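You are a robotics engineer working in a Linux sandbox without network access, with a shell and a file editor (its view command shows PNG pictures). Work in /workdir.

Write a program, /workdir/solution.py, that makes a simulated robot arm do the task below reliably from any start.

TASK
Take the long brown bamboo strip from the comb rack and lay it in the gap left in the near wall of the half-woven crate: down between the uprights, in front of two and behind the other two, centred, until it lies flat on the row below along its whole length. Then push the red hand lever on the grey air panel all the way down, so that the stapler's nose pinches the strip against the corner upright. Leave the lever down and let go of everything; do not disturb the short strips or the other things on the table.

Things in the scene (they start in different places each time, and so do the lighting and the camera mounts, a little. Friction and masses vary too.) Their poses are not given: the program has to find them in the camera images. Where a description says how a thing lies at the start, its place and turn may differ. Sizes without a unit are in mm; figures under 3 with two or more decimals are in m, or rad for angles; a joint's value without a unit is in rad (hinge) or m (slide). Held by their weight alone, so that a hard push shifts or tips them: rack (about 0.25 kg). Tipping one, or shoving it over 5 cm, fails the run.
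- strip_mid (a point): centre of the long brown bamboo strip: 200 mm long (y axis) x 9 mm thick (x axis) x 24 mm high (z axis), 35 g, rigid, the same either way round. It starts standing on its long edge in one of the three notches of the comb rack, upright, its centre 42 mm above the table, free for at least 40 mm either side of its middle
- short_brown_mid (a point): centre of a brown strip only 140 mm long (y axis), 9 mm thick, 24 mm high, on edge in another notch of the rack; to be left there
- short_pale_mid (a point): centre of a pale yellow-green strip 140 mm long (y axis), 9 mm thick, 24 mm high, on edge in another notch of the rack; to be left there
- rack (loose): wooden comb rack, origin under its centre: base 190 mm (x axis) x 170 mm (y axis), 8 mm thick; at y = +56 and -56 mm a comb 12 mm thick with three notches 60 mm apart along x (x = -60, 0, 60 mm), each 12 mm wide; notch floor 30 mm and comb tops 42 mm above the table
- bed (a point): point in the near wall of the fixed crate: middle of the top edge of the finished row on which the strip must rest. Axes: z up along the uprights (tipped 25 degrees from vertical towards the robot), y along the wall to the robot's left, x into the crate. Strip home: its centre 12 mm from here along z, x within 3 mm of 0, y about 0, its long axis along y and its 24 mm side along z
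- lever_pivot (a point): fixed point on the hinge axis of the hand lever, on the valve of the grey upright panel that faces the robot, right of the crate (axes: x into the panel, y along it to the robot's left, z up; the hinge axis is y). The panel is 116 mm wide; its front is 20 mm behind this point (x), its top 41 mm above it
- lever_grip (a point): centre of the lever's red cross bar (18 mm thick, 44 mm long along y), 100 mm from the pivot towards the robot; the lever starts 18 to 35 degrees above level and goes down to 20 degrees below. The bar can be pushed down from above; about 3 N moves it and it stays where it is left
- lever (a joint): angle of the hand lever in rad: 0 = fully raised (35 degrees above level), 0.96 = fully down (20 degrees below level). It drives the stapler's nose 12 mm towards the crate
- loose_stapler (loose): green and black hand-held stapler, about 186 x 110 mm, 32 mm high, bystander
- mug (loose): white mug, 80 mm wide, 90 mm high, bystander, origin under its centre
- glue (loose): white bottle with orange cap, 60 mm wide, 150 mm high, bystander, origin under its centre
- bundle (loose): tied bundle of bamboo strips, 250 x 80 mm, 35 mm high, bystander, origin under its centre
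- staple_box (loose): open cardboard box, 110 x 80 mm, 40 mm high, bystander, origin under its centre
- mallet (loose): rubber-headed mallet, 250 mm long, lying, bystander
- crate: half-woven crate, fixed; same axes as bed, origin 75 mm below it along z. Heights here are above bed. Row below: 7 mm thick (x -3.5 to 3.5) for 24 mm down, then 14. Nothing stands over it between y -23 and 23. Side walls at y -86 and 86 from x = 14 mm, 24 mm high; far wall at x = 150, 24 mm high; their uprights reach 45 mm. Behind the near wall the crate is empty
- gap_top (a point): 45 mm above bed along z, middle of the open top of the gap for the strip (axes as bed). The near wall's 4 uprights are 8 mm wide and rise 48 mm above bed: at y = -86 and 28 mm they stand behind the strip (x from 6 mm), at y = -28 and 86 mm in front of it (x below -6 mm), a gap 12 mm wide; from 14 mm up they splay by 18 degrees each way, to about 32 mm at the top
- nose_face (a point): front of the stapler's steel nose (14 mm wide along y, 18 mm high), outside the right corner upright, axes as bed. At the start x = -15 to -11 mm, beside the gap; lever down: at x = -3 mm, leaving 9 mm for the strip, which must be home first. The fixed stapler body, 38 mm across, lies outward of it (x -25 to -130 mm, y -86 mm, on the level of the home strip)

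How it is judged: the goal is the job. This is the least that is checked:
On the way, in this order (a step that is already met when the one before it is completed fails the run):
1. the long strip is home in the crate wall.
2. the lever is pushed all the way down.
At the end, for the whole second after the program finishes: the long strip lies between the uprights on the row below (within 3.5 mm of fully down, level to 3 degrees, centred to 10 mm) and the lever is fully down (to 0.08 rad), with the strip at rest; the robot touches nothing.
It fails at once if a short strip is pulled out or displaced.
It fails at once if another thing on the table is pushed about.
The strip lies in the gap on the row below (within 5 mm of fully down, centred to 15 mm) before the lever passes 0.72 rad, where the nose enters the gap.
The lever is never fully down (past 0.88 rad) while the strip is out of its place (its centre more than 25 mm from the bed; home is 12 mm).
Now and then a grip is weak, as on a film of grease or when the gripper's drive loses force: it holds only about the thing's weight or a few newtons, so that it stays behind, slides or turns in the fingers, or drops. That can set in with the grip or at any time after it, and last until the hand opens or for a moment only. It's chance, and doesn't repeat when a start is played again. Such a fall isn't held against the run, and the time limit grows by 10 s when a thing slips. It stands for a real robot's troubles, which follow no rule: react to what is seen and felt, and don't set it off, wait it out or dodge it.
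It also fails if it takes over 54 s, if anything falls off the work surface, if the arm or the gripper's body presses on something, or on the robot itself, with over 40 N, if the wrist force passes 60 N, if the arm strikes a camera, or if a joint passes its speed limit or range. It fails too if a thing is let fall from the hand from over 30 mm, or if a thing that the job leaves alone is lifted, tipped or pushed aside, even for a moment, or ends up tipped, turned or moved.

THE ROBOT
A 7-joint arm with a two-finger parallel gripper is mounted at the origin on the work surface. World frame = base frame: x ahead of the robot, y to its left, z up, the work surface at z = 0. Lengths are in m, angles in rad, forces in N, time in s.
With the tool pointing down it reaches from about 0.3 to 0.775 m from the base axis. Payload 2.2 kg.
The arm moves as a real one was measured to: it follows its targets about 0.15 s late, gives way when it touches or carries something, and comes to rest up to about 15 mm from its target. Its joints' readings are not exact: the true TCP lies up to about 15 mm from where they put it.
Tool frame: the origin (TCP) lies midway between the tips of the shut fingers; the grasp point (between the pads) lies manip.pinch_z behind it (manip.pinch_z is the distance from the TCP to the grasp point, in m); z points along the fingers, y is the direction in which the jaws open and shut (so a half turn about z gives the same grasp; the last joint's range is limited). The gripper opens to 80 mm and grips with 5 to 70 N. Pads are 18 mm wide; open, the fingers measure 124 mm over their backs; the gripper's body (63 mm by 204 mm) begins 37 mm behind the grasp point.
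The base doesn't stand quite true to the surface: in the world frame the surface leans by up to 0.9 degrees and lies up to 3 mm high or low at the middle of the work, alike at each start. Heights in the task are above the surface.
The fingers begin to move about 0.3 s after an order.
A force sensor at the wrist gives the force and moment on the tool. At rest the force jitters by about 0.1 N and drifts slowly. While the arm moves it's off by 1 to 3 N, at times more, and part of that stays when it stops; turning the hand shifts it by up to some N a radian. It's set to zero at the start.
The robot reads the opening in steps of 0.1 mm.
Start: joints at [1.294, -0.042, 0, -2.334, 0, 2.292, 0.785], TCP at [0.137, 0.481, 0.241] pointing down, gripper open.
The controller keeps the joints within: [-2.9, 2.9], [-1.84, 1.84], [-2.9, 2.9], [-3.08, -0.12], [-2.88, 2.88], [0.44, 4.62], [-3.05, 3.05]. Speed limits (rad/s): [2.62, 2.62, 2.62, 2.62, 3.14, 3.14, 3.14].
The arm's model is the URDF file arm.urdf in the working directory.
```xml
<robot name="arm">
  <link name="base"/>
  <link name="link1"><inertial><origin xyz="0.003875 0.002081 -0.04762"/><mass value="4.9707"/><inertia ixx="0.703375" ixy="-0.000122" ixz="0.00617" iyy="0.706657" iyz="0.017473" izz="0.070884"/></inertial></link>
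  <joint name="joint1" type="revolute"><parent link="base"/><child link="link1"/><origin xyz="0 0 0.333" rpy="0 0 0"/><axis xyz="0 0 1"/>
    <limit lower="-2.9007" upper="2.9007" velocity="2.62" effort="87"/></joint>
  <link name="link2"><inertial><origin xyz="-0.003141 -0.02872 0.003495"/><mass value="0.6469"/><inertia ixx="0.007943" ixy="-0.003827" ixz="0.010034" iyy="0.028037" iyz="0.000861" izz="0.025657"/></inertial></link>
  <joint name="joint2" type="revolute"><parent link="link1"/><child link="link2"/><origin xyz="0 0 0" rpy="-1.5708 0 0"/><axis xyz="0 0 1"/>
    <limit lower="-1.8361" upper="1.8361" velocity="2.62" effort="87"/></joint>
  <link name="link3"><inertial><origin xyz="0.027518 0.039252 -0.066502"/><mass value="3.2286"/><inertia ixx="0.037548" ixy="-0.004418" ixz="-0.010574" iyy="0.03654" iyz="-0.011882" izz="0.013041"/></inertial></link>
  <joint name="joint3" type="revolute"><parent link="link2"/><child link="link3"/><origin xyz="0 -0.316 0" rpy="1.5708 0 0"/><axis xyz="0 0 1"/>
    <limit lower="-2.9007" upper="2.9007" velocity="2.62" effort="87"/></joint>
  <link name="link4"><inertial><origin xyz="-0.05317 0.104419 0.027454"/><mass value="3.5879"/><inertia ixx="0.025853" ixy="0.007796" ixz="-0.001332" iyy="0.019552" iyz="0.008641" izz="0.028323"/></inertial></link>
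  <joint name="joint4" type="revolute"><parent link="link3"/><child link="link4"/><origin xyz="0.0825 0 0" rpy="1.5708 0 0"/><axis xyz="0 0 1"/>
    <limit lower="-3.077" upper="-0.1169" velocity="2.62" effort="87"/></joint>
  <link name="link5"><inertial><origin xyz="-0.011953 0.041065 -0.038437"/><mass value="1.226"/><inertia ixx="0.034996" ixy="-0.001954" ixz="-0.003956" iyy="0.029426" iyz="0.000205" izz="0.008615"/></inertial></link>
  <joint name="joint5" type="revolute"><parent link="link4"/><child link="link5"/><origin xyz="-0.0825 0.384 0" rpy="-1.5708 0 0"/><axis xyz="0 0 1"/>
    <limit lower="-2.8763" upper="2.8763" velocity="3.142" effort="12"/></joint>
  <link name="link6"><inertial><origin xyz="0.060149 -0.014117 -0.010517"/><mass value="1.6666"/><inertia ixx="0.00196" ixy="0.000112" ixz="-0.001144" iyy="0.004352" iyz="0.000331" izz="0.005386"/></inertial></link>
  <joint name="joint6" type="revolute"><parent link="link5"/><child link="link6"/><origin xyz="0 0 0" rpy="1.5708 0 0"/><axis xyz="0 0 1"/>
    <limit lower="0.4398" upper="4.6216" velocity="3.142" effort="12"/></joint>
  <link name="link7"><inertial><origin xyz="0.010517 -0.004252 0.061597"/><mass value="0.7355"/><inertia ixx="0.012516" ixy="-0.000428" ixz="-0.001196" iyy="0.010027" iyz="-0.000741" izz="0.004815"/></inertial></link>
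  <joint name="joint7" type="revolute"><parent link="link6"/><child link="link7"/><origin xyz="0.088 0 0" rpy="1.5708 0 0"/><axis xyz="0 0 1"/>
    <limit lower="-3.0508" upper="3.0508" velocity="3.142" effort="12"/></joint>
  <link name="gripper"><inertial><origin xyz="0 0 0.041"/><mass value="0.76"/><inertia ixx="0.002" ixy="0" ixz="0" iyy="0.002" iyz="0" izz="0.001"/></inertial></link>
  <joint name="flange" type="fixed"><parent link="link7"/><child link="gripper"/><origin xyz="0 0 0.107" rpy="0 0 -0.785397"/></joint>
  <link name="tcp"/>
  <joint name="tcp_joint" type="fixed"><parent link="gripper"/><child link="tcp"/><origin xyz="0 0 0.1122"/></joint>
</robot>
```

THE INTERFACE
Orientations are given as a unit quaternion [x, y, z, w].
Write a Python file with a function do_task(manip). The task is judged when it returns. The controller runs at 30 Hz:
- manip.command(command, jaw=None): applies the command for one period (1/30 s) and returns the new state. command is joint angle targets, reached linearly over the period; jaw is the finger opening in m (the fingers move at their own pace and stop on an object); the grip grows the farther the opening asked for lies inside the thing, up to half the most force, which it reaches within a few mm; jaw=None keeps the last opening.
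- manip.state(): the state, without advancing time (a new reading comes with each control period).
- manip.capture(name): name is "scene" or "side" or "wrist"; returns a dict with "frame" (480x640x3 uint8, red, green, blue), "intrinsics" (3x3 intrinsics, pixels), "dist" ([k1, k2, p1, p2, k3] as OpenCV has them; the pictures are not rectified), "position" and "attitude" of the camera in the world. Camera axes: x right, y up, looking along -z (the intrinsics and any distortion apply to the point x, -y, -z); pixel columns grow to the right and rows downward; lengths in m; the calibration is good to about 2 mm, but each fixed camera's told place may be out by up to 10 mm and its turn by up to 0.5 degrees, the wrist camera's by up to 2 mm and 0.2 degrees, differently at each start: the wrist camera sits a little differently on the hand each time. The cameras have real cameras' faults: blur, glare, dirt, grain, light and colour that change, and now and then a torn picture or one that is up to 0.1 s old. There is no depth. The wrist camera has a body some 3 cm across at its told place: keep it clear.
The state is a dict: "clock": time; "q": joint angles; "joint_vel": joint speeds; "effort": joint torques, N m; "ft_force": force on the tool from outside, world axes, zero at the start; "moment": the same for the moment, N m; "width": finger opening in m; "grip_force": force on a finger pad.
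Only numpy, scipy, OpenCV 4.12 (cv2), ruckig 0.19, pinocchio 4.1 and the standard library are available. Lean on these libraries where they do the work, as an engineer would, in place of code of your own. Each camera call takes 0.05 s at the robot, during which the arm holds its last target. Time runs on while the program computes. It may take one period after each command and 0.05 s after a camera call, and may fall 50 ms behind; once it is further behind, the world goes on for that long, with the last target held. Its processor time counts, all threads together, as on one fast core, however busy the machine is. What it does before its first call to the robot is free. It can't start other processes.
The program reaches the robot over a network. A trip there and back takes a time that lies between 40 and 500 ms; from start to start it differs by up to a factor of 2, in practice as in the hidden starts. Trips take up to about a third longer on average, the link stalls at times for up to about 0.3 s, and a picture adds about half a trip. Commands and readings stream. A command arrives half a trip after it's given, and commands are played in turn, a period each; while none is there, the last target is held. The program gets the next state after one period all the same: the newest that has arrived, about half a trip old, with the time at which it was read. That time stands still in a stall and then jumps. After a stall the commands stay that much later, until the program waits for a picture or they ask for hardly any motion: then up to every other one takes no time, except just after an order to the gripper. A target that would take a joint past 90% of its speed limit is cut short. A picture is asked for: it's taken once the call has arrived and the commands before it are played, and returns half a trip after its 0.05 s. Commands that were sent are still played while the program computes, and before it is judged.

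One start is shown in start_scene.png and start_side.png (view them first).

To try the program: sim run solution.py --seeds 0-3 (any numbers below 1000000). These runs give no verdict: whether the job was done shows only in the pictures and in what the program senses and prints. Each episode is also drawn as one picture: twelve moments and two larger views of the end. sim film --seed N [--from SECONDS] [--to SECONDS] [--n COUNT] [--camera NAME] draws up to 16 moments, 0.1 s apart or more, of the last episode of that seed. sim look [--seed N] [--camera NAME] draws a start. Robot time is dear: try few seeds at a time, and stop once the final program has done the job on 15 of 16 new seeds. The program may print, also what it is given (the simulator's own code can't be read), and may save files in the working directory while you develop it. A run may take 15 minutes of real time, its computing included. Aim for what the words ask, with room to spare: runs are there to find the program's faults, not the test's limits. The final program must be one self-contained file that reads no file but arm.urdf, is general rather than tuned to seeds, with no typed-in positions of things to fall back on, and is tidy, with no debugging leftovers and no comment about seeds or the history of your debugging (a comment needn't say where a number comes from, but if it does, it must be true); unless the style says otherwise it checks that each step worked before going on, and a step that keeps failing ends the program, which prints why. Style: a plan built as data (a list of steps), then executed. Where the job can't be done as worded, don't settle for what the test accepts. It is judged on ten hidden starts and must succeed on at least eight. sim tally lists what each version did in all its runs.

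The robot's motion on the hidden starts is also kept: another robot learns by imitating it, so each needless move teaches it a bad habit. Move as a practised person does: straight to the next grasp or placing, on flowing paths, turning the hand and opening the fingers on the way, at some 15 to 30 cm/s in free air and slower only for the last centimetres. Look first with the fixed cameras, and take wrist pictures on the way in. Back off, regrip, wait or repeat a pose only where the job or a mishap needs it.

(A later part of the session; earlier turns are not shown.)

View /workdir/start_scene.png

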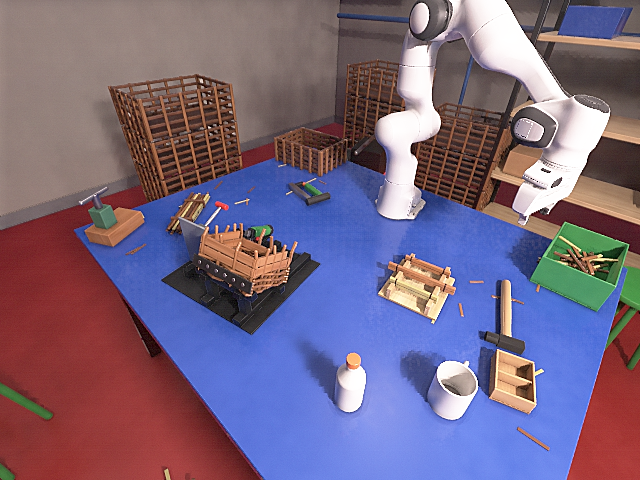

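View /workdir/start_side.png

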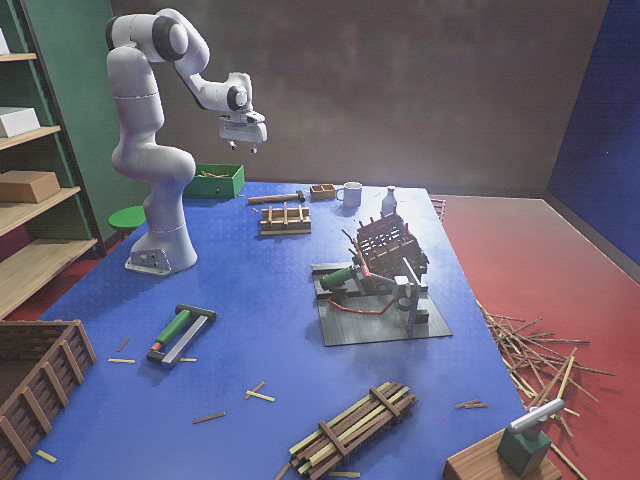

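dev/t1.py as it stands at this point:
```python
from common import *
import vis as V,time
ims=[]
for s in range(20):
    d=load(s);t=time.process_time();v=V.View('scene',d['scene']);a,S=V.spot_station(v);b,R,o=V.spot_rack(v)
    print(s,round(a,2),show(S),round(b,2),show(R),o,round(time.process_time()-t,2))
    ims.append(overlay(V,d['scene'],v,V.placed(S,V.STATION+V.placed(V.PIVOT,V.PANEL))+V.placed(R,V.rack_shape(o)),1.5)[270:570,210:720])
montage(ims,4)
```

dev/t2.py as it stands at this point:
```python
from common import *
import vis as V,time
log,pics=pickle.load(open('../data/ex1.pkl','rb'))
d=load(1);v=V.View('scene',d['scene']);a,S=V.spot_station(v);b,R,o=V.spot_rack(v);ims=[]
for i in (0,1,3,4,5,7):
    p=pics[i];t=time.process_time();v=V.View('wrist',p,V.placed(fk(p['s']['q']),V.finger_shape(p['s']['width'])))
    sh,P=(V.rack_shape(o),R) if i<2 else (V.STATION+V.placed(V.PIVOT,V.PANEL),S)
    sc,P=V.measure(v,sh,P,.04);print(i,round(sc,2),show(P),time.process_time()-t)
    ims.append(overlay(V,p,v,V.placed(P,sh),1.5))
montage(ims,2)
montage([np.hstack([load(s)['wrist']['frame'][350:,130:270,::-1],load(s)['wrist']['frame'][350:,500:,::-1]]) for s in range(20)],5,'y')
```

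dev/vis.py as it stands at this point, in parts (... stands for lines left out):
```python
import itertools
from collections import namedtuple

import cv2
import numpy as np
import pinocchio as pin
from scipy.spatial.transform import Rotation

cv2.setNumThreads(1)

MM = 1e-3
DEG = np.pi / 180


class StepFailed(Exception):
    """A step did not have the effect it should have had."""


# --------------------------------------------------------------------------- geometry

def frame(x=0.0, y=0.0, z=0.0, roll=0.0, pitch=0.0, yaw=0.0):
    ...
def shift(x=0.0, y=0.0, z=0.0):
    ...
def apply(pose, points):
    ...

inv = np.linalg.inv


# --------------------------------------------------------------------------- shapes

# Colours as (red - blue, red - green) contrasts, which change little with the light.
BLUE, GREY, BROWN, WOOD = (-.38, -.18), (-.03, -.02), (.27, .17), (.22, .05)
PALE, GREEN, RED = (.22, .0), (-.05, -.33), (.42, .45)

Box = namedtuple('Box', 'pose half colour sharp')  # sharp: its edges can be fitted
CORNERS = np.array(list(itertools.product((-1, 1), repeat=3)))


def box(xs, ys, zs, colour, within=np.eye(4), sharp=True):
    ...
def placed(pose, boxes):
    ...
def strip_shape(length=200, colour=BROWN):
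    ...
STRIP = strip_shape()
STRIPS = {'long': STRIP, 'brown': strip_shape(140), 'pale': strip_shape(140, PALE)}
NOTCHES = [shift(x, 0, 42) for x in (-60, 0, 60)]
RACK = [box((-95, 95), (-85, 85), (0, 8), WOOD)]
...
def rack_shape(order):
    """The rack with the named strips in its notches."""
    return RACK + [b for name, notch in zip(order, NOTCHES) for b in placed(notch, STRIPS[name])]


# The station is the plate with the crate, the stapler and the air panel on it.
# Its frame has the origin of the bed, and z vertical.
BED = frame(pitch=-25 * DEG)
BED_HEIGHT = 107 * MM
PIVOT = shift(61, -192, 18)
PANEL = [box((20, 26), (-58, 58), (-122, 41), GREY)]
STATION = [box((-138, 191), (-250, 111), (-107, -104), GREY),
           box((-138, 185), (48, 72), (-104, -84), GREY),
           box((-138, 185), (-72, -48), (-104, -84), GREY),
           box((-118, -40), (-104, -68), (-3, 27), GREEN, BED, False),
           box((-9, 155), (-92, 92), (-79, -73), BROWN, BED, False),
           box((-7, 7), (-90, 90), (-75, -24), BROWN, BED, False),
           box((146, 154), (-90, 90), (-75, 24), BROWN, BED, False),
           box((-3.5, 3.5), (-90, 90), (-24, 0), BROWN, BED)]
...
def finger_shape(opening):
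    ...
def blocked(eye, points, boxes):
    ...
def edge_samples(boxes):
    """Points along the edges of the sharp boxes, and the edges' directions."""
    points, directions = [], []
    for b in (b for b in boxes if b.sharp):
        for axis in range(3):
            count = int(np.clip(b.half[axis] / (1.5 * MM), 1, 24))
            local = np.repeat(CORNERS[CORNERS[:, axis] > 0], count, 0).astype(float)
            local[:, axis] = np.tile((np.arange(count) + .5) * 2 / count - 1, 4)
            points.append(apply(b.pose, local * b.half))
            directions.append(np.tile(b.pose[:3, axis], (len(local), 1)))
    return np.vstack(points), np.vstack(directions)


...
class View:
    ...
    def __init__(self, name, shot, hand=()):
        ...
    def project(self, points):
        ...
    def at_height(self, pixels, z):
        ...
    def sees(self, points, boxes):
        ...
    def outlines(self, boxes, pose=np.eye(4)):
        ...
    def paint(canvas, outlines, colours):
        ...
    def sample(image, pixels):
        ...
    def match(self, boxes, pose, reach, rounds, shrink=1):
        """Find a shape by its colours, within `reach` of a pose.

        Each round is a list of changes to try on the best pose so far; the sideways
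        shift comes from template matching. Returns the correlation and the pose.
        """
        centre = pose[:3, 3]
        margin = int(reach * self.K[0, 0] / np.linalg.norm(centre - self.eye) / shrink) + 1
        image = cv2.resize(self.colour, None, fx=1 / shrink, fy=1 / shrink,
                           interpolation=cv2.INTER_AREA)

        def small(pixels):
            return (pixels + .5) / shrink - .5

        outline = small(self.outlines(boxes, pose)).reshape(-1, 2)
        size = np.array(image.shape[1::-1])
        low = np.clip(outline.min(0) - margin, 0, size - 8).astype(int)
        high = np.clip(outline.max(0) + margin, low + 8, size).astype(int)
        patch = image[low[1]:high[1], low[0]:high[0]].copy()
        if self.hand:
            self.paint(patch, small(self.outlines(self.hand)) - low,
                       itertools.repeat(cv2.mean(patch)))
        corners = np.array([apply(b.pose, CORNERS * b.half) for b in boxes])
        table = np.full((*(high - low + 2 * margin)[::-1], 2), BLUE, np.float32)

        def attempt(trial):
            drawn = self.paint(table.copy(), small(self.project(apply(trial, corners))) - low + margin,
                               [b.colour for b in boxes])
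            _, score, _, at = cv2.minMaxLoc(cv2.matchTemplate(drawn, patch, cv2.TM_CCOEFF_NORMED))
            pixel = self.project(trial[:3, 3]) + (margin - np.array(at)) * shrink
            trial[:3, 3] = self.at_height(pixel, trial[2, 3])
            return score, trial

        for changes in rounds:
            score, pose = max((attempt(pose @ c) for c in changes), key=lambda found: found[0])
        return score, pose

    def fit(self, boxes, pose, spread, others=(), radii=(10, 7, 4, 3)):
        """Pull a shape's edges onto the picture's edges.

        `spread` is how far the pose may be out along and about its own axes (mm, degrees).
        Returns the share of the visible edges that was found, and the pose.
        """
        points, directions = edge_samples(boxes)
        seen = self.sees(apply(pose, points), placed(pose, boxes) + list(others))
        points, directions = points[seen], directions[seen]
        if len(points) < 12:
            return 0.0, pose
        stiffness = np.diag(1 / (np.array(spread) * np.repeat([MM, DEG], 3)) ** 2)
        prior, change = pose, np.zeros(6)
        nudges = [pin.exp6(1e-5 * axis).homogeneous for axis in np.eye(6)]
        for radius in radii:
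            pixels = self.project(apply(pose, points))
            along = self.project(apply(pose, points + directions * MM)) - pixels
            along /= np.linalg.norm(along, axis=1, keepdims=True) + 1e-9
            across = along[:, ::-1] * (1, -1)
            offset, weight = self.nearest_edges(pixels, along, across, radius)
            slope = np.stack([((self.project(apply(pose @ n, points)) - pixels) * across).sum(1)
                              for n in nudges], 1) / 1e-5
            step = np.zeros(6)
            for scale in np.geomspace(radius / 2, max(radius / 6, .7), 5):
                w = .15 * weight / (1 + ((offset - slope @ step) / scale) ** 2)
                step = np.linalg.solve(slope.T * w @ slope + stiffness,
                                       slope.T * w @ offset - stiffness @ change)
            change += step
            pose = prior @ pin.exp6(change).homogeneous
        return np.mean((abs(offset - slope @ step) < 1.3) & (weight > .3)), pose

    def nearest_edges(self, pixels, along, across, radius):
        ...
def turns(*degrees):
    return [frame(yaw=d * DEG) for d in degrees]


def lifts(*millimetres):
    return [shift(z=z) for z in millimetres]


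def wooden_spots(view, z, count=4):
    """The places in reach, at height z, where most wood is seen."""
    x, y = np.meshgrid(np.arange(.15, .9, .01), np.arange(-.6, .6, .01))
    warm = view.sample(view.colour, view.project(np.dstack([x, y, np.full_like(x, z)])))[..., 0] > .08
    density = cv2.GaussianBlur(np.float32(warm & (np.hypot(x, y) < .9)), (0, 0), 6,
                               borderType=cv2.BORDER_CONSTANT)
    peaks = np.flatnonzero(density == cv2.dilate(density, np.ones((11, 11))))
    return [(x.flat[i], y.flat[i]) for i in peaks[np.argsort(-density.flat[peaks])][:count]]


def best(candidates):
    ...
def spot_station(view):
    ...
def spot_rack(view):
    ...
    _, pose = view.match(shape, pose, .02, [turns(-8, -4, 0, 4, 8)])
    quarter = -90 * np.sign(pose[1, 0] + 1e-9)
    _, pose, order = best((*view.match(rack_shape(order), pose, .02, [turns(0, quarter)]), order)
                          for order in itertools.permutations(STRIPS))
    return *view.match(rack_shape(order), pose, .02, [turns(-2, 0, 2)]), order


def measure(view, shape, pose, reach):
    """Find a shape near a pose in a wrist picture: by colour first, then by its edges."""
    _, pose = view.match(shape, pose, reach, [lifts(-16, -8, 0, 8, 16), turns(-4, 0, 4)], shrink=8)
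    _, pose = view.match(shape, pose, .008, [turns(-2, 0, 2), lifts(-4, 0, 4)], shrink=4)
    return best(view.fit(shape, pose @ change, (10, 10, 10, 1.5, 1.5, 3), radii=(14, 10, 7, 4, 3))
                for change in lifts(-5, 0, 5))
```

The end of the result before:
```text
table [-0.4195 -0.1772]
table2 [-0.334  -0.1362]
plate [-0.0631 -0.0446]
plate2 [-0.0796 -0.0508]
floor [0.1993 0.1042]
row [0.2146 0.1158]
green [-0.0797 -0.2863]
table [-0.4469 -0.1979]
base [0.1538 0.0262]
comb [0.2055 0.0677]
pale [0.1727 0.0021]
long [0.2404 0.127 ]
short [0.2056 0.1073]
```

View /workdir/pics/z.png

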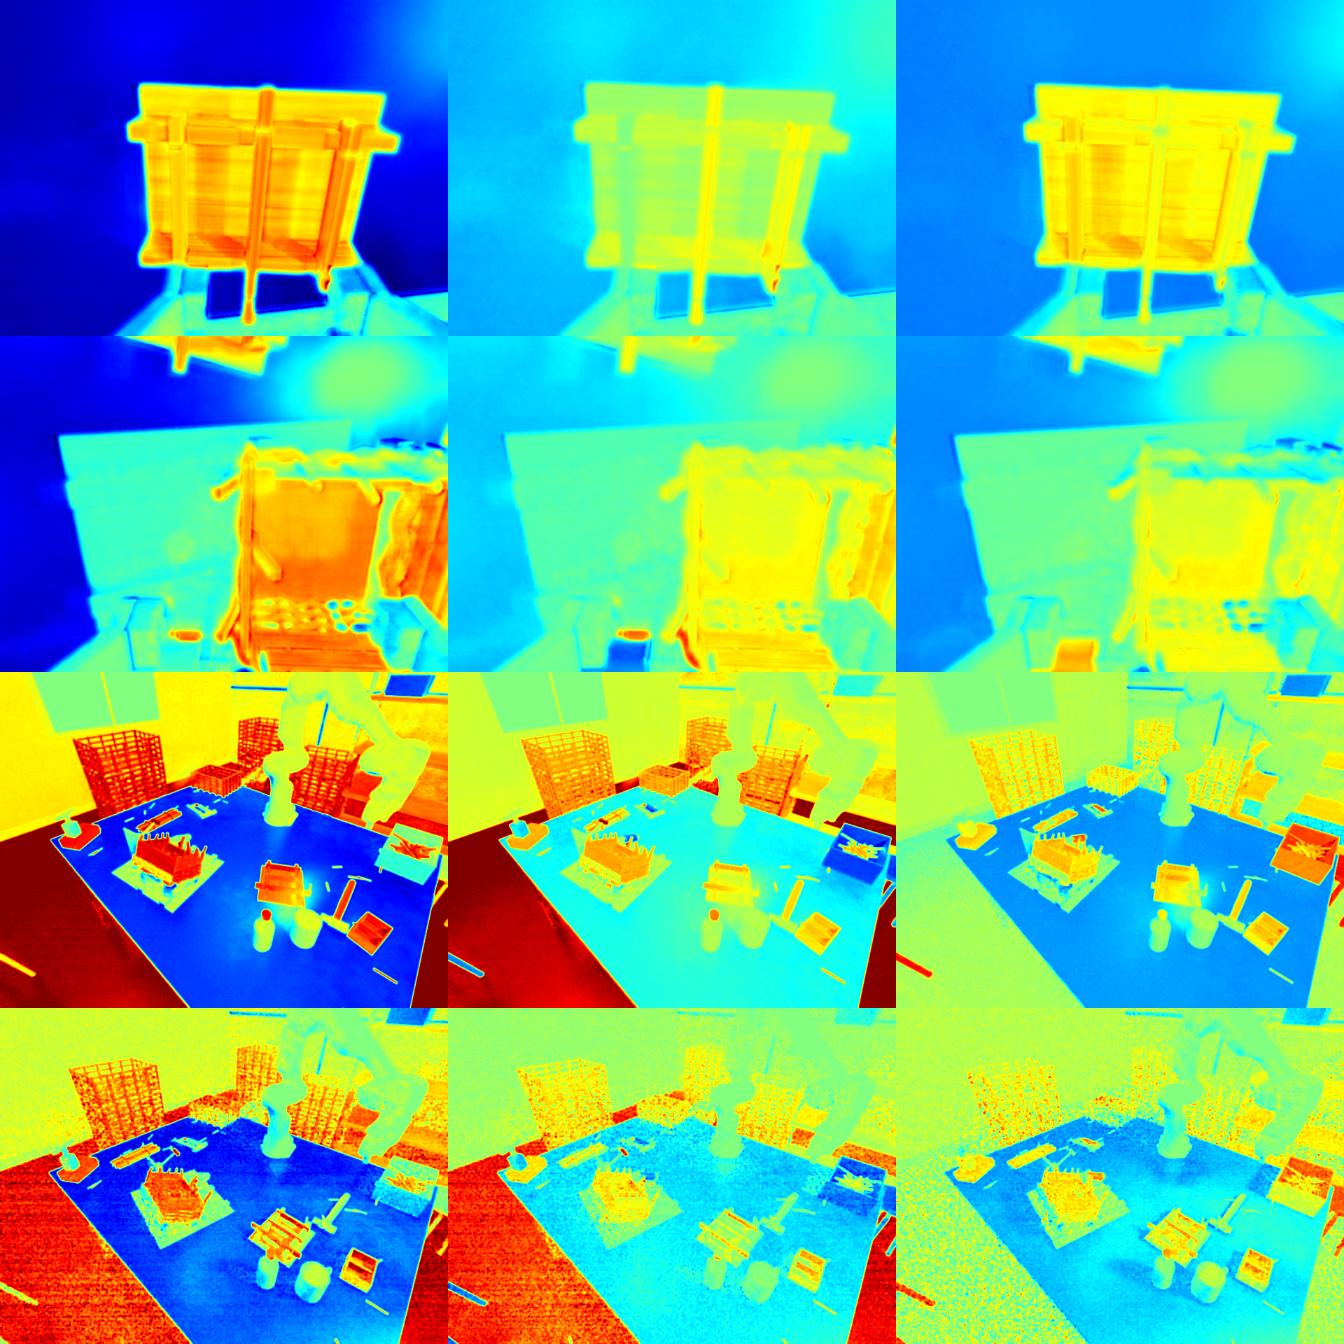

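```bash
cd /workdir/dev; python3 - <<'E'
s=open('vis.py').read()
a=s.index("    warm = view.sample(");b=s.index("    peaks = np.flatnonzero")
s=s[:a]+'''    wood = np.float32(wooden(view.sample(view.colour, view.project(np.dstack([x, y, 0 * x + z])))))
    density = cv2.GaussianBlur(wood, (0, 0), 6) - cv2.GaussianBlur(wood, (0, 0), 14)
    density *= np.hypot(x, y) < .85
'''+s[b:]
s=s.replace("def wooden_spots(",'''def wooden(colour):
    """Warm, but not red."""
    return (colour[..., 0] > .06) & (colour[..., 1] < .8 * colour[..., 0])


def wooden_spots(''')
s=s.replace("(1.5 * MM), 1, 24","(1.5 * MM), 1, 40").replace("(.27, .17), (.22, .05)","(.27, .15), (.2, .05)")
s=s.replace('''        points, directions = edge_samples(boxes)
        seen = self.sees(apply(pose, points), placed(pose, boxes) + list(others))
        points, directions = points[seen], directions[seen]
''','''        points, directions = self.visible_edges(boxes, pose, others)
''').replace('''            pixels = self.project(apply(pose, points))
            along = self.project(apply(pose, points + directions * MM)) - pixels
            along /= np.linalg.norm(along, axis=1, keepdims=True) + 1e-9
            across = along[:, ::-1] * (1, -1)
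''','''            pixels, along, across = self.edge_lines(points, directions, pose)
''').replace("np.diag(1 / (np.array(spread) * np.repeat([MM, DEG], 3)) ** 2)","np.diag((spread * POSE_UNITS) ** -2)").replace("DEG = np.pi / 180\n","DEG = np.pi / 180\nPOSE_UNITS = np.repeat([MM, DEG], 3)\n")
s=s.replace("    def fit(",'''    def visible_edges(self, boxes, pose, others=()):
        """Edge samples of a shape that the camera sees, evenly spread over the picture."""
        points, directions = edge_samples(boxes)
        world = apply(pose, points)
        seen = np.flatnonzero(self.sees(world, placed(pose, boxes) + list(others)))
        _, first = np.unique(self.project(world[seen]) // 5 @ (1, 1000), return_index=True)
        return points[seen[first]], directions[seen[first]]

    def edge_lines(self, points, directions, pose):
        """Pixels of edge samples, with unit vectors along and across the edges."""
        pixels = self.project(apply(pose, points))
        along = self.project(apply(pose, points + directions * MM)) - pixels
        along /= np.linalg.norm(along, axis=1, keepdims=True) + 1e-9
        return pixels, along, along[:, ::-1] * (1, -1)

    @cached_property
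    def edge_maps(self):
        """Half-size edge maps, broad to narrow: 8 ways of getting warmer, 4 of any change."""
        image = cv2.pyrDown(np.dstack([self.colour, self.light]))
        dx, dy = (cv2.Sobel(image, -1, *order, ksize=1) for order in ((1, 0), (0, 1)))
        rises = [cv2.addWeighted(dx, np.cos(a), dy, np.sin(a), 0) for a in np.arange(4) * np.pi / 4]
        sizes = [cv2.sqrt(cv2.transform(r * r, np.ones((1, 3)))) for r in rises]
        warmer = [sign * rises[k][..., 0] - abs(rises[k - 2][..., 0])
                  for sign in (1, -1) for k in range(4)]
        layers = np.maximum(warmer + [sizes[k] - sizes[k - 2] for k in range(4)], 0) ** 2
        layers = np.uint8(255 * layers / (layers + .045 ** 2))
        layers[8:] //= 2
        layers[:, [0, -1]] = layers[:, :, [0, -1]] = 0
        return [np.array([cv2.blur(cv2.dilate(layer, np.ones((n, n))), (n, n)) for layer in layers])
                for n in (9, 7, 5, 3)]

    def search(self, boxes, pose, spread, others=(), count=3000):
        """The pose within twice `spread` of a pose at which a shape's edges fit best."""
        points, directions = self.visible_edges(boxes, pose, others)
        if len(points) < 12:
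            return pose
        pixels, _, across = self.edge_lines(points, directions, pose)
        scene = list(others) + placed(pose, boxes)
        drawn = self.paint(np.full((480, 640), BLUE[0], np.float32), self.outlines(scene),
                           [b.colour[0] for b in scene])
        rise = (self.sample(drawn, pixels + 3 * across) - self.sample(drawn, pixels - 3 * across))[:, 0]
        way = np.round(np.arctan2(across[:, 1], across[:, 0]) * 4 / np.pi).astype(int)
        layer = np.where(abs(rise) > .15, (way + 4 * (rise < 0)) % 8, 8 + way % 4)

        random = np.random.default_rng(0)
        keep = random.permutation(len(points))[:220]
        points, layer = np.float32(points[keep].T), layer[keep]
        camera = np.float32(self.matrix @ pose)
        spread = spread * POSE_UNITS
        trials = random.uniform(-2, 2, (count, 6)) * spread * (1, 1, 1, .6, .6, .6)
        for maps, stride in zip(self.edge_maps + self.edge_maps[-1:], (3.5, 2.2, 1.4, .7, 0)):
            rotation = camera[:, :3] @ np.float32(Rotation.from_rotvec(trials[:, 3:]).as_matrix())
            p = rotation @ points + apply(camera, np.float32(trials[:, :3]))[..., None]
            u, v = (np.clip(p[:, k] / p[:, 2] / 2 + .5, 0, n).astype(np.int32)
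                    for k, n in ((0, 319), (1, 239)))
            leaders = trials[np.argsort(maps[layer, v, u].sum(1))[:-41:-1]]
            jitter = np.minimum(spread, stride * POSE_UNITS * (1, 1, 1, .25, .25, .3))
            trials = np.tile(leaders, (count // 120, 1))
            trials[40:] += random.normal(size=trials[40:].shape) * jitter
        return pose @ pin.SE3(pin.exp3(leaders[0, 3:]), leaders[0, :3]).homogeneous

    def fit(''').replace("from collections import namedtuple","from collections import namedtuple\nfrom functools import cached_property")
s=s[:s.index("def measure(")]+'''def measure(view, shape, pose, spread, others=()):
    """Find a shape near a pose. Returns the share of its edges found, and its pose."""
    pose = view.search(shape, pose, spread, others)
    return view.fit(shape, pose, spread, others, radii=(7, 5, 4, 3))
'''
open('vis.py','w').write(s)
s=open('t2.py').read()
s=s.replace("P,.04)","P,(16,16,10,1.5,1.5,2.5))").replace("show(P),","show(P),len(v.visible_edges(sh,P)[0]),")
open('t2.py','w').write(s)
E
export OMP_NUM_THREADS=1; python3 t1.py | cut -c1-100 | awk '{printf "%s:%s ",$1,$2}'; echo; python3 t2.py
```

View /workdir/pics/z.png

```text
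0:0.92 1:0.79 2:0.85 3:0.79 4:0.88 5:0.87 6:0.9 7:0.88 8:0.82 9:0.59 10:0.92 11:0.85 12:0.92 13:0.89 14:0.85 15:0.83 16:0.83 17:0.87 18:0.91 19:0.89 
0 0.72 [534.7 176.8  13.7   0.5  -1.9  -0.1] 770 0.05611892000000002
1 0.68 [532.  177.6  12.4   0.7  -2.2   0.1] 585 0.04684051
3 0.71 [598.8 -85.  117.1  -0.9  -2.5  12.7] 438 0.045615249999999996
4 0.57 [596.9 -85.3 115.6  -1.2  -2.2  12.6] 487 0.04693864999999997
5 0.58 [598.6 -89.7 113.8  -1.6  -2.9  12.6] 485 0.04632622999999991
7 0.61 [594.  -89.2 114.8  -1.2  -2.3  12.9] 397 0.043257158999999934
```

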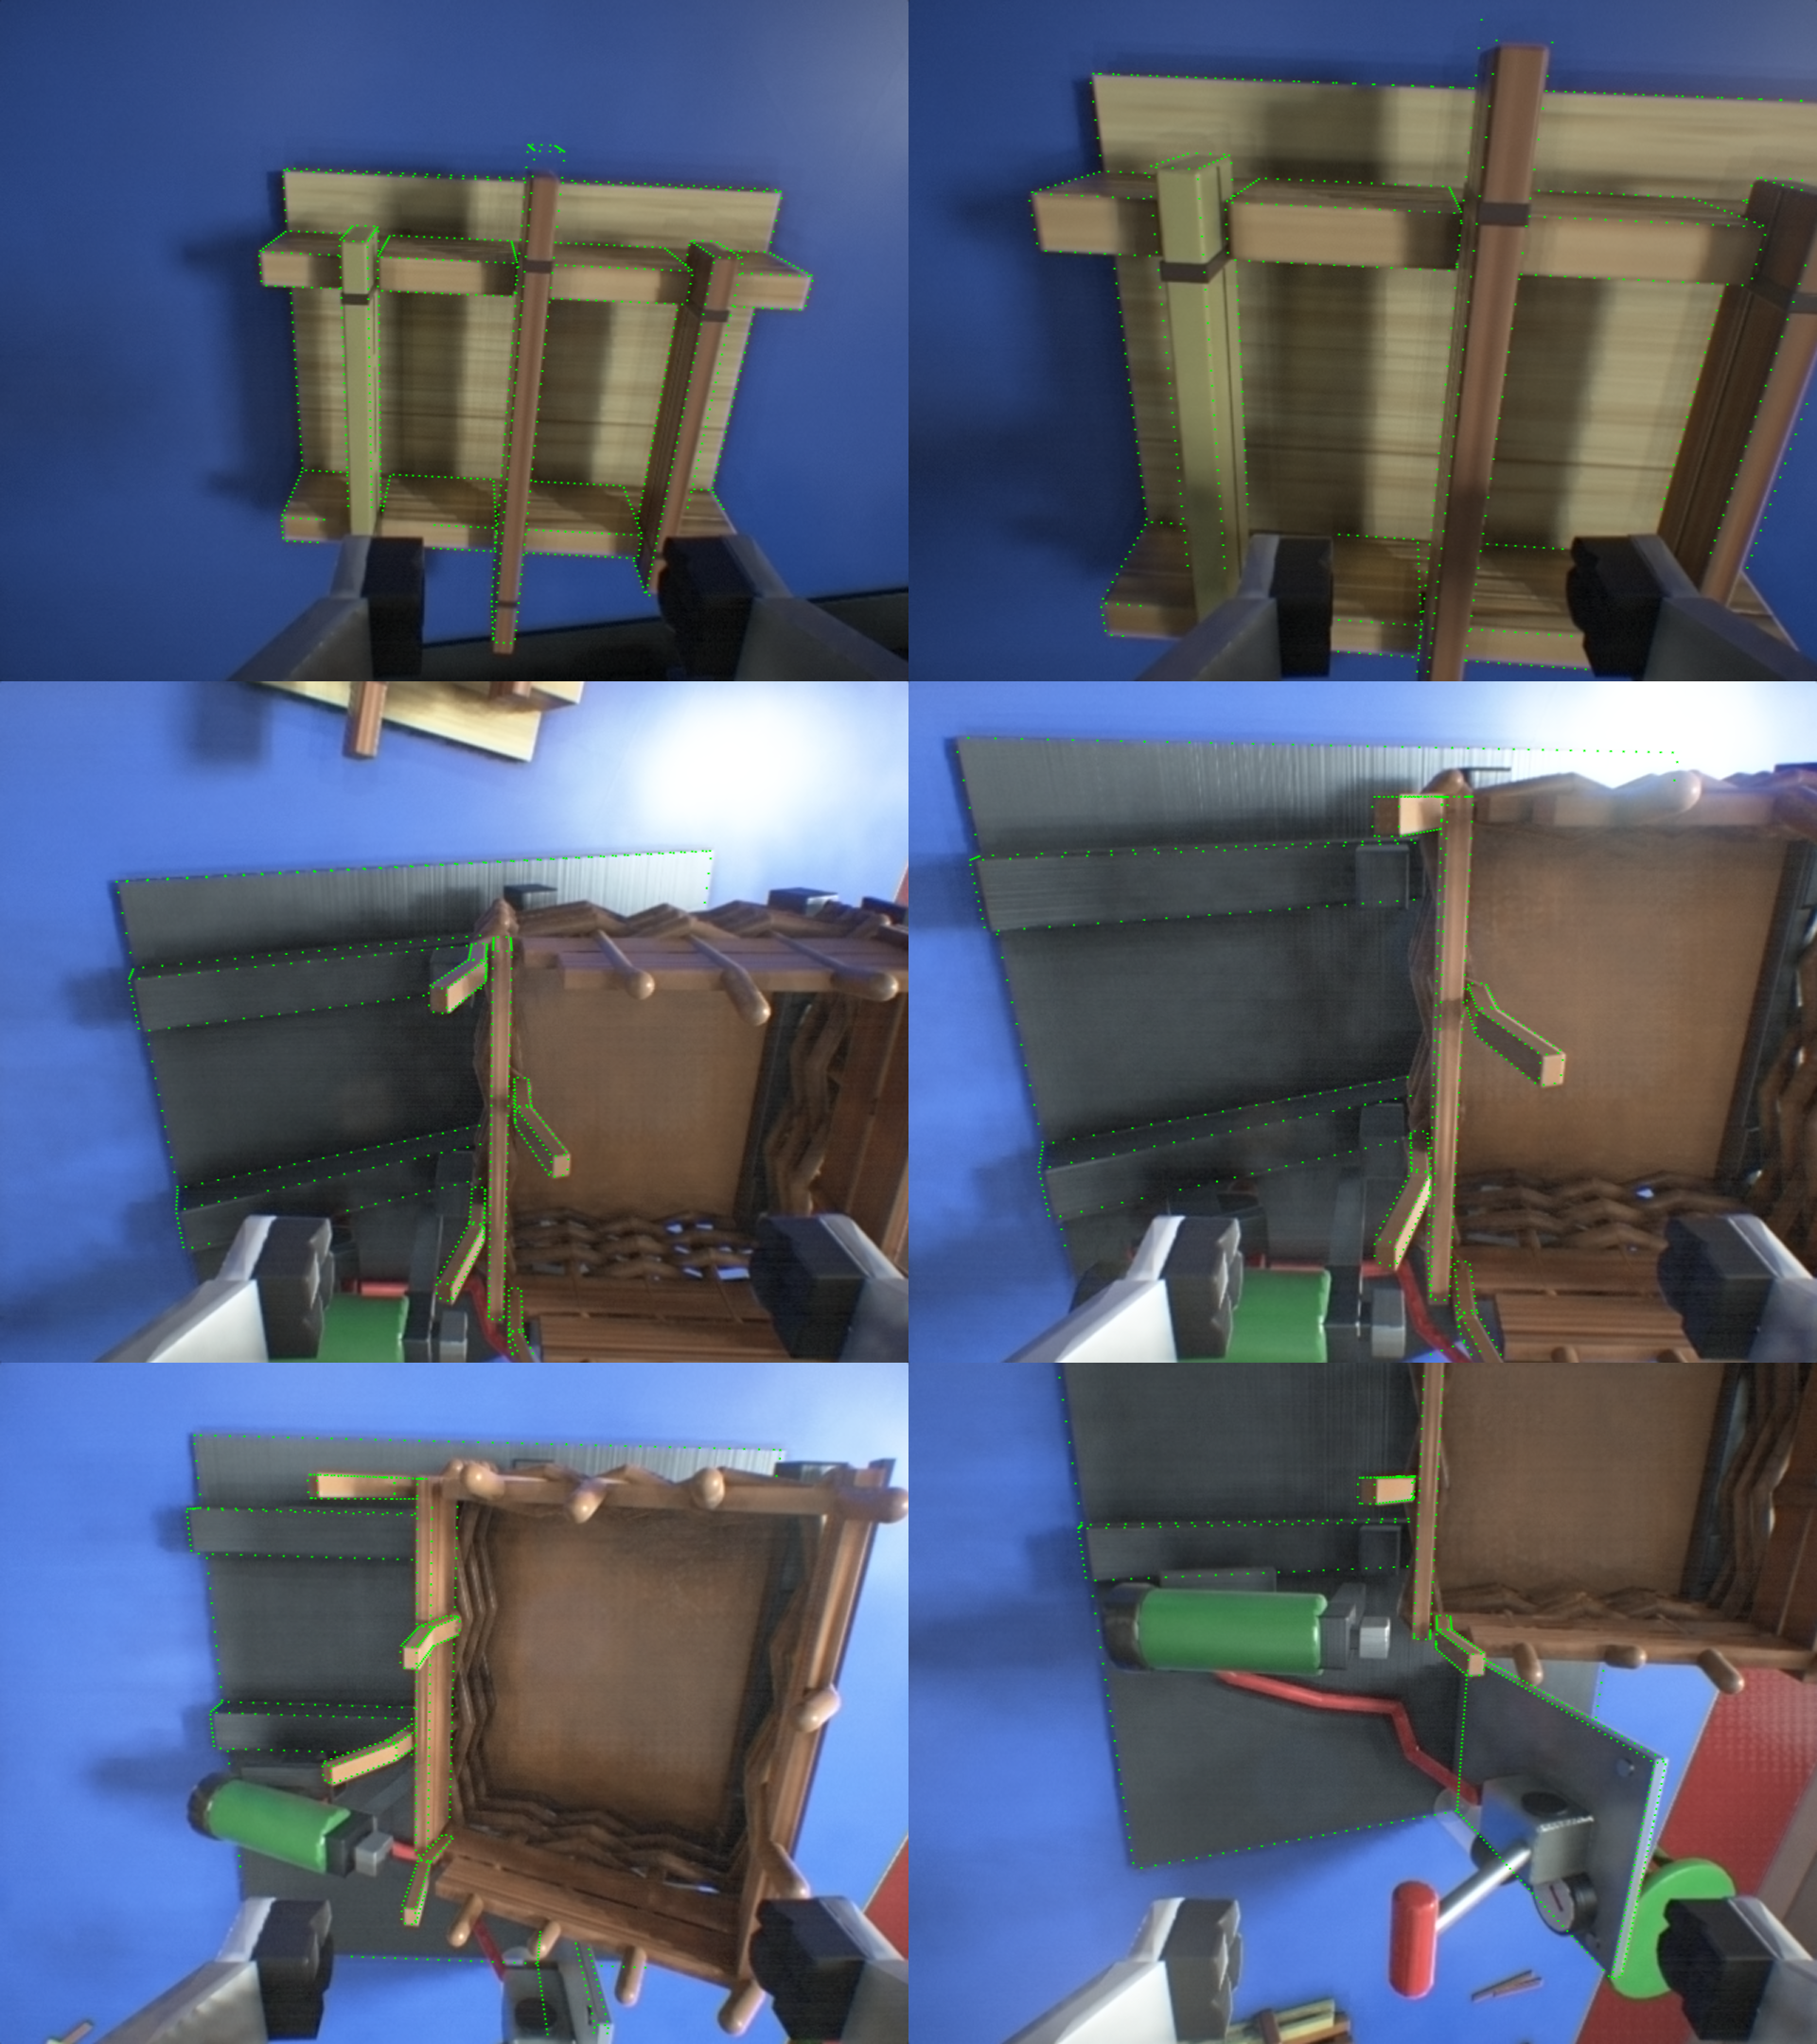

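```bash
cd /workdir/dev; python3 - <<'E'
s=open('vis.py').read()
s=s.replace("""        if self.hand:
            self.paint(patch""","""        patch[reddish(patch)] = BLUE  # the floor is background, like the table
        if self.hand:
            self.paint(patch""")
s=s.replace('''def wooden(colour):
    """Warm, but not red."""
    return (colour[..., 0] > .06) & (colour[..., 1] < .8 * colour[..., 0])
''','''def reddish(colour):
    return (colour[..., 1] > .12) & (colour[..., 1] > .8 * colour[..., 0])


def wooden(colour):
    return (colour[..., 0] > .06) & ~reddish(colour)
''')
s=s.replace("PANEL = [box((20, 26), (-58, 58), (-122, 41), GREY)]\n","").replace("           box((-118, -40)","           box((20, 26), (-58, 58), (-122, 41), GREY, PIVOT),\n           box((-118, -40)")
s=s.replace("PALE, GREEN, RED = (.22, .0), (-.05, -.33), (.42, .45)","PALE, GREEN = (.22, .0), (-.05, -.33)")
s+='''

def slide_to_ends(view, pose, others, reach=24):
    """Move a strip's pose along its length to where its brown top ends.

    Returns how clear the ends are, and the pose.
    """
    along = np.arange(-106 - reach, 106.1 + reach, .5)
    points = apply(pose, np.stack([0 * along, along, 0 * along + 12], 1) * MM)
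    brown = np.clip(view.sample(view.colour, view.project(points)).sum(1), -.2, .4)
    brown[~view.sees(points, list(others))] = np.nan
    taper = np.arange(1, 13) / 78
    rise = np.nan_to_num(np.correlate(brown, np.r_[-taper, 0, taper[::-1]], 'valid'))
    score = rise[:-400] - rise[400:]
    return score.max(), pose @ shift(y=score.argmax() / 2 - reach)


def bar_pose(station, angle):
    """The lever's red bar at an angle above level, with the station's axes."""
    return station @ PIVOT @ shift(-100 * np.cos(angle), 0, 100 * np.sin(angle))


def spot_lever(view, station):
    """The lever's angle, and by how much the red bar misses its arc."""
    angles = np.arange(-30, 45, .5) * DEG
    arc = np.array([bar_pose(station, a)[:3, 3] for a in angles])
    pixel_size = np.linalg.norm(arc - view.eye, axis=1) / view.K[0, 0]
    _, _, stats, centres = cv2.connectedComponentsWithStats(np.uint8(reddish(view.colour)))
    miss = np.linalg.norm(centres[:, None] - view.project(arc), axis=2) * pixel_size
    area = stats[:, cv2.CC_STAT_AREA, None] * (pixel_size / MM) ** 2
    miss[(area < 250) | (area > 2000)] = np.inf
    return angles[miss.min(0).argmin()], miss.min()
'''
open('vis.py','w').write(s)
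E
cat > arm.py <<'E'


# --------------------------------------------------------------------------- arm

RATE = 30
FAST, BRISK, SLOW = .27, .15, .04  # m/s
TURN_SPEED = 1.0  # rad/s


class Arm:
    """Smooth tool paths on a soft arm. Poses are those that the joint readings give."""

    # The drives act as springs and dampers, in the joints and at the flange, against friction.
    JOINT_SPRING, FLANGE_SPRING = np.diag([40, 30, 50, 25, 35, 25, 10]), np.repeat([750, 15], 3)
    JOINT_DAMPER, FLANGE_DAMPER = np.diag([4, 6, 5, 5, 3, 2, 1]), np.repeat([37, 2], 3)
    FRICTION = np.array([.6, .9, .55, .9, .68, .72, .42])
    SAG = np.array([0, -1.6, 0, .7, 0, .05, 0])
    DELAY = 4  # periods from a command to the reading that shows it

    def __init__(self, manip):
        self.model = pin.buildModelFromUrdf('arm.urdf')
        self.data = self.model.createData()
        self.tcp, self.flange = (self.model.getFrameId(name) for name in ('tcp', 'gripper'))
        self.lower = self.model.lowerPositionLimit + .06
        self.upper = self.model.upperPositionLimit - .06
        self.manip = manip
        self.state = manip.state()
        self.planned = deque([np.array(self.state['q'])] * self.DELAY, self.DELAY)
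        self.trim = np.zeros(7)  # learnt torque that takes out the lasting error
        self.rub = np.zeros(7)  # torque now spent on friction

    def forward(self, q):
        pin.framesForwardKinematics(self.model, self.data, q)
        return self.data.oMf[self.tcp].homogeneous

    def jacobian(self, q, link):
        return pin.computeFrameJacobian(self.model, self.data, q, link, pin.LOCAL_WORLD_ALIGNED)

    def inverse(self, pose, q):
        """Joint angles near q for a tool pose; joints near their limits are moved least."""
        for _ in range(12):
            now = self.forward(q)
            error = np.r_[pose[:3, 3] - now[:3, 3], pin.log3(pose[:3, :3] @ now[:3, :3].T)]
            if abs(error).max() < 2e-5:
                return q
            ease = np.clip(np.minimum(q - self.lower, self.upper - q), .01, 1) ** 2
            J = self.jacobian(q, self.tcp)
            q = q + ease * (J.T @ np.linalg.solve(J * ease @ J.T + 1e-8 * np.eye(6), error))
            q = np.clip(q, self.lower, self.upper)
        raise StepFailed("the path leaves the arm's reach")

    @property
    def pose(self):
        return self.forward(np.array(self.state['q']))

    @property
    def target(self):
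        return self.forward(self.planned[-1])

    @property
    def force(self):
        return np.array(self.state['ft_force'])

    @property
    def opening(self):
        return self.state['width']

    def look(self, camera):
        shot = self.manip.capture(camera)
        self.state = self.manip.state()
        return View(camera, shot, placed(self.pose, finger_shape(self.opening)))

    def send(self, q, speed, acceleration, jaw, yielding):
        """Command one period, leading the plan by what the springs need to follow it."""
        J = self.jacobian(q, self.flange)
        spring = self.JOINT_SPRING + J.T * self.FLANGE_SPRING @ J
        damper = self.JOINT_DAMPER + J.T * self.FLANGE_DAMPER @ J
        # The delay varies, so the error means little while the arm moves fast.
        calm = 0 if yielding else np.exp(-(abs(q - self.planned[0]).max() / .03) ** 2)
        error = calm * np.clip(self.planned[0] - self.state['q'], -.015, .015)
        self.trim = np.clip(self.trim + 2 / RATE * spring @ error, -self.FRICTION, self.FRICTION)
        self.rub += .6 * (self.FRICTION * np.tanh((speed + 4 * error) / .015) - self.rub)
        inertia = pin.crba(self.model, self.data, q)
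        torque = damper @ speed + inertia @ acceleration + self.SAG + self.rub + self.trim
        command = q + .4 * error + np.linalg.solve(spring, torque)
        self.planned.append(q)
        self.state = self.manip.command(np.clip(command, self.lower, self.upper), jaw)

    def path(self, legs, blend):
        """Joint angles, one row a period, along straight (pose, speed) legs with rounded corners."""
        start = self.target
        knots, times = [np.r_[start[:3, 3], 0, 0, 0]], [0]
        for pose, speed in legs:
            knots.append(np.r_[pose[:3, 3], pin.log3(start[:3, :3].T @ pose[:3, :3])])
            length, turn = np.linalg.norm((knots[-1] - knots[-2]).reshape(2, 3), axis=1)
            times.append(times[-1] + max(length / speed, turn / TURN_SPEED, 1e-3))
        window = np.hanning(round(blend * RATE) + 2)[1:-1]
        clock = np.arange(1 - len(window), times[-1] * RATE + len(window)) / RATE
        track = np.transpose([np.convolve(np.interp(clock, times, k), window / window.sum(), 'valid')
                              for k in np.transpose(knots)])
        rows = [self.planned[-1]]
        for point in track[1:]:
            pose = pin.SE3(start[:3, :3] @ pin.exp3(point[3:]), point[:3]).homogeneous
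            rows.append(self.inverse(pose, rows[-1]))
        rush = max(1, (abs(np.diff(rows, axis=0)) * RATE / (.6 * self.model.velocityLimit)).max())
        slowed = np.linspace(0, len(rows) - 1, round(len(rows) * rush))
        return np.transpose([np.interp(slowed, np.arange(len(rows)), q) for q in np.transpose(rows)])

    def move(self, *legs, jaw=None, last_jaw=None, yielding=lambda: False, until=lambda: False,
             blend=.45):
        """Follow the legs; stop early, and return True, if `until` comes true.

        `jaw` is ordered at the start, `last_jaw` so that the fingers start on arrival.
        """
        rows = self.path(legs, blend)
        speeds = np.gradient(rows, axis=0) * RATE
        accelerations = np.gradient(speeds, axis=0) * RATE
        for k in range(1, len(rows)):
            if last_jaw is not None and len(rows) - k <= .25 * RATE:
                jaw = last_jaw
            self.send(rows[k], speeds[k], accelerations[k], jaw, yielding())
            if until():
                self.brake(speeds[k], yielding())
                return True
        return False

    def brake(self, speed, yielding):
        periods = int(abs(speed).max() / 4 * RATE) + 1
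        for share in np.linspace(1, 0, periods + 1)[1:]:
            self.send(self.planned[-1] + share * speed / RATE, share * speed, 0 * speed, None, yielding)

    def hold(self, seconds, jaw=None, until=lambda: False):
        """Stay put, giving way to contact; return True as soon as `until` comes true."""
        for _ in range(round(seconds * RATE)):
            self.send(self.planned[-1], np.zeros(7), np.zeros(7), jaw, True)
            if until():
                return True
        return False
E
cat > job.py <<'E'


# --------------------------------------------------------------------------- job

DOWN = frame(roll=np.pi, yaw=np.pi / 2)
GRIP = shift(z=-3.5) @ DOWN
HOME = BED @ shift(z=12)
SHUT = .002
ROUGH = (16, 16, 10, 1.7, 1.7, 2.5)


def require(condition, reason):
    if not condition:
        raise StepFailed(reason)


def lean_of(pose):
    return pin.exp3(np.cross((0, 0, 1), pose[:3, 2]))


def show(T):
    return np.r_[T[:3,3]*1000,np.degrees(pin.rpy.matrixToRpy(T[:3,:3].copy()))].round(1).tolist()


class Job:
    def __init__(self, manip):
        self.arm = Arm(manip)

    def reached(self, pose, ground):
        hand = self.arm.pose[:3, 3]
        return frame(*(lean_of(ground).T - np.eye(3)) @ (pose[:3, 3] - hand)) @ pose

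    def survey(self):
        view = self.arm.look('scene')
        a, self.station = spot_station(view)
        b, self.rack, self.order = spot_rack(view)
        c, self.station = view.fit(STATION, self.station, (5, 5, .1, .3, .3, 2), radii=(3, 2))
        self.lever, miss = spot_lever(view, self.station)
        print('survey', np.round([a, b, c, self.lever / DEG, miss / MM], 2), show(self.station), show(self.rack), self.order)

    def sight_strip(self):
        notch = NOTCHES[self.order.index('long')]
        self.arm.move((self.rack @ notch @ shift(0, 15, 115) @ DOWN, FAST), jaw=.056)
        view = self.arm.look('wrist')
        a, rack = measure(view, rack_shape(self.order), self.rack, ROUGH)
        self.station[:3, :3] = lean_of(rack) @ self.station[:3, :3]
        self.station[2, 3] += rack[2, 3]
        self.rack = rack
        around = placed(rack, RACK)
        b, strip = slide_to_ends(view, rack @ notch, around)
        c, strip = view.fit(STRIP, strip, (1.5, 1.5, .1, .05, .5, 1), around, radii=(5, 4, 3))
        print('rack', np.round([a, b, c], 2), show(rack), show(inv(rack @ notch) @ strip))
        require(a > .45, 'rack')
        self.strip = self.reached(strip, rack)

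    def grasp(self):
        arm = self.arm
        arm.move((self.strip @ shift(z=45) @ GRIP, FAST), (self.strip @ shift(z=12) @ GRIP, BRISK), (self.strip @ GRIP, SLOW), jaw=.03, last_jaw=SHUT)
        print('grasp err', show(inv(self.strip) @ arm.pose @ inv(GRIP)))
        arm.hold(1.2, until=lambda: arm.opening < .012 and arm.state['grip_force'] > 15)
        print('grasp err', show(inv(self.strip) @ arm.pose @ inv(GRIP)), arm.opening, arm.state['grip_force'], arm.force.round(1))
        require(.006 < arm.opening < .012, 'grasp')

    def carry(self):
        arm = self.arm
        bed = self.station @ BED
        lifted = shift(z=45) @ arm.target
        over = bed @ shift(8, 15, 100) @ DOWN
        start, end = (apply(inv(bed), p[:3, 3]) for p in (lifted, over))
        share = np.clip((start[1] - 240) / (start[1] - end[1]), .1, .9)
        via = pin.SE3.Interpolate(pin.SE3(lifted), pin.SE3(over), share).homogeneous
        via[2, 3] += max(0, .095 - apply(inv(bed), via[:3, 3])[2]) / bed[2, 2]
        via[2, 3] = max(via[2, 3], bed[2, 3] + .07)
        lost = arm.move((shift(z=12) @ arm.target, .1), (lifted, FAST), (via, FAST), (over, FAST), until=lambda: arm.opening < .005)
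        require(not lost, 'lost')

    def sight_gap(self):
        arm = self.arm
        view = arm.look('wrist')
        a, strip = measure(view, STRIP, arm.pose @ inv(GRIP), (1.2, .01, 3, 4, .5, .5))
        self.grip = inv(strip) @ arm.pose
        b, station = measure(view, STATION, self.station, ROUGH, placed(strip, STRIP))
        print('gap', np.round([a, b], 2), show(GRIP @ inv(self.grip)), show(station))
        require(b > .4, 'station')
        self.station = self.reached(station, station)

    def insert(self):
        arm = self.arm
        home = self.station @ HOME
        free = arm.force
        def at(z):
            return home @ shift(z=z) @ self.grip
        def height():
            return (inv(home) @ arm.pose @ inv(self.grip))[2, 3]
        arm.move((at(50), BRISK), (at(18), .1), (at(-5), SLOW), yielding=lambda: height() < .02)
        arm.hold(.1)
        print('seat', show(inv(home) @ arm.pose @ inv(self.grip)), ((arm.force - free) @ home[:3, :3]).round(1))
        arm.move((arm.pose, SLOW), jaw=.04, yielding=lambda: True, blend=.2)
        arm.hold(1, until=lambda: arm.opening > .012)

    def check(self):
        arm = self.arm
        bed = self.station @ BED
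        arm.move((bed @ shift(0, 0, 50) @ DOWN, BRISK), (bed @ shift(0, 0, 105) @ DOWN, FAST))
        view = arm.look('wrist')
        a, station = measure(view, STATION, self.station, (4, 4, 4, .7, .7, .7), placed(self.station @ HOME, STRIP))
        around = placed(station, STATION)
        b, strip = slide_to_ends(view, station @ HOME, around)
        c, strip = view.fit(STRIP, strip, (2, 2, 3, 2, 3, 1), around)
        print('home', np.round([a, b, c], 2), show(inv(station @ HOME) @ strip))

    def press(self):
        arm = self.arm
        def on(angle, above=0):
            return bar_pose(self.station, angle) @ shift(z=above) @ frame(pitch=-12 * DEG) @ shift(z=9) @ DOWN
        free = arm.force
        legs = [(on(self.lever, 35), FAST), (on(self.lever, 8), BRISK)] + [(on(a), .1) for a in np.linspace(self.lever, -16 * DEG, 8)] + [(on(-20 * DEG), SLOW), (on(-20 * DEG, -18), SLOW)]
        def left():
            return (arm.pose - on(-20 * DEG))[:3, 3]
        hit = arm.move(*legs, jaw=SHUT, yielding=lambda: True, until=lambda: left()[2] < .008 and (arm.force - free)[2] > 9)
        print('lever', hit, (left() / MM).round(1), (arm.force - free).round(1))
        arm.move((on(-20 * DEG, 70), BRISK))
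        view = arm.look('wrist')
        a, station = measure(view, STATION, self.station, (5, 5, 5, 1, 1, 1))
        angle, miss = spot_lever(view, station)
        print('end', round(a, 2), show(inv(self.station) @ station), angle / DEG, miss / MM)


def do_task(manip):
    job = Job(manip)
    try:
        for step in (job.survey, job.sight_strip, job.grasp, job.carry, job.sight_gap, job.insert, job.check, job.press):
            step()
    except StepFailed as e:
        print('FAILED', e)
E
cat > rec.py <<'E'


import pickle as _p, time as _t, zlib as _z
_real = do_task
class _Rec:
    def __init__(s, m): s.m = m; s.log = []; s.pics = []; s.pinch_z = m.pinch_z
    def state(s): return s.m.state()
    def command(s, q, jaw=None):
        st = s.m.command(q, jaw); s.log.append((np.array(q), st, jaw, _arm[0].planned[-1])); return st
    def capture(s, n):
        c = dict(s.m.capture(n)); c['s'] = s.m.state(); c['name'] = n; c['k'] = len(s.log); s.pics.append(c); return c
_arm = []
_init = Arm.__init__
def _i(self, m): _arm[:] = [self]; _init(self, m)
Arm.__init__ = _i
def do_task(manip):
    r = _Rec(manip)
    try: _real(r)
    finally:
        n = 'data/r_%d.pkl' % _t.time_ns(); _p.dump((r.log, r.pics), open(n, 'wb')); print('REC', n)
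E
cat > go.sh <<'E'
#!/bin/bash
cd /workdir; cat dev/vis.py dev/arm.py dev/job.py > dev/cur.py; cat dev/cur.py dev/rec.py $2 > dev/try.py
sim run dev/try.py --seeds $1 > data/last.txt; cat data/last.txt >> data/all.txt
awk '/^seed [0-9]+:/{s=$2; sub(":","",s)} /REC/{system("mv "$2" data/run"s".pkl")}' data/last.txt; grep -v REC data/last.txt
E
chmod +x go.sh; export OMP_NUM_THREADS=1; python3 t1.py | awk '{printf "%s:%s ",$1,$2}'; echo; ./go.sh 1
```

```text
0:0.86 
seed 1: stopped at 0.00 s: the program stopped with an error, or used up its computing time (0.0 s)
  peaks (forces smoothed over 0.04 s; joint_speed as a share of its limit): {'wrist_N': 0.0, 'joint_speed': 0.0}
  printed:
    Traceback (most recent call last):
      File "/workdir/dev/try.py", line 704, in do_task
        try: _real(r)
             ~~~~~^^^
      File "/workdir/dev/try.py", line 681, in do_task
        job = Job(manip)
      File "/workdir/dev/try.py", line 578, in __init__
        self.arm = Arm(manip)
                   ~~~^^^^^^^
      File "/workdir/dev/try.py", line 700, in _i
        def _i(self, m): _arm[:] = [self]; _init(self, m)
                                           ~~~~~^^^^^^^^^
      File "/workdir/dev/try.py", line 441, in __init__
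        self.planned = deque([np.array(self.state['q'])] * self.DELAY, self.DELAY)
                       ^^^^^
    NameError: name 'deque' is not defined
1 run
Traceback (most recent call last):
  File "/workdir/dev/t1.py", line 7, in <module>
    ims.append(overlay(V,d['scene'],v,V.placed(S,V.STATION+V.placed(V.PIVOT,V.PANEL))+V.placed(R,V.rack_shape(o)),1.5)[270:570,210:720])
                                                                            ^^^^^^^
AttributeError: module 'vis' has no attribute 'PANEL'. Did you mean: 'PALE'?
```

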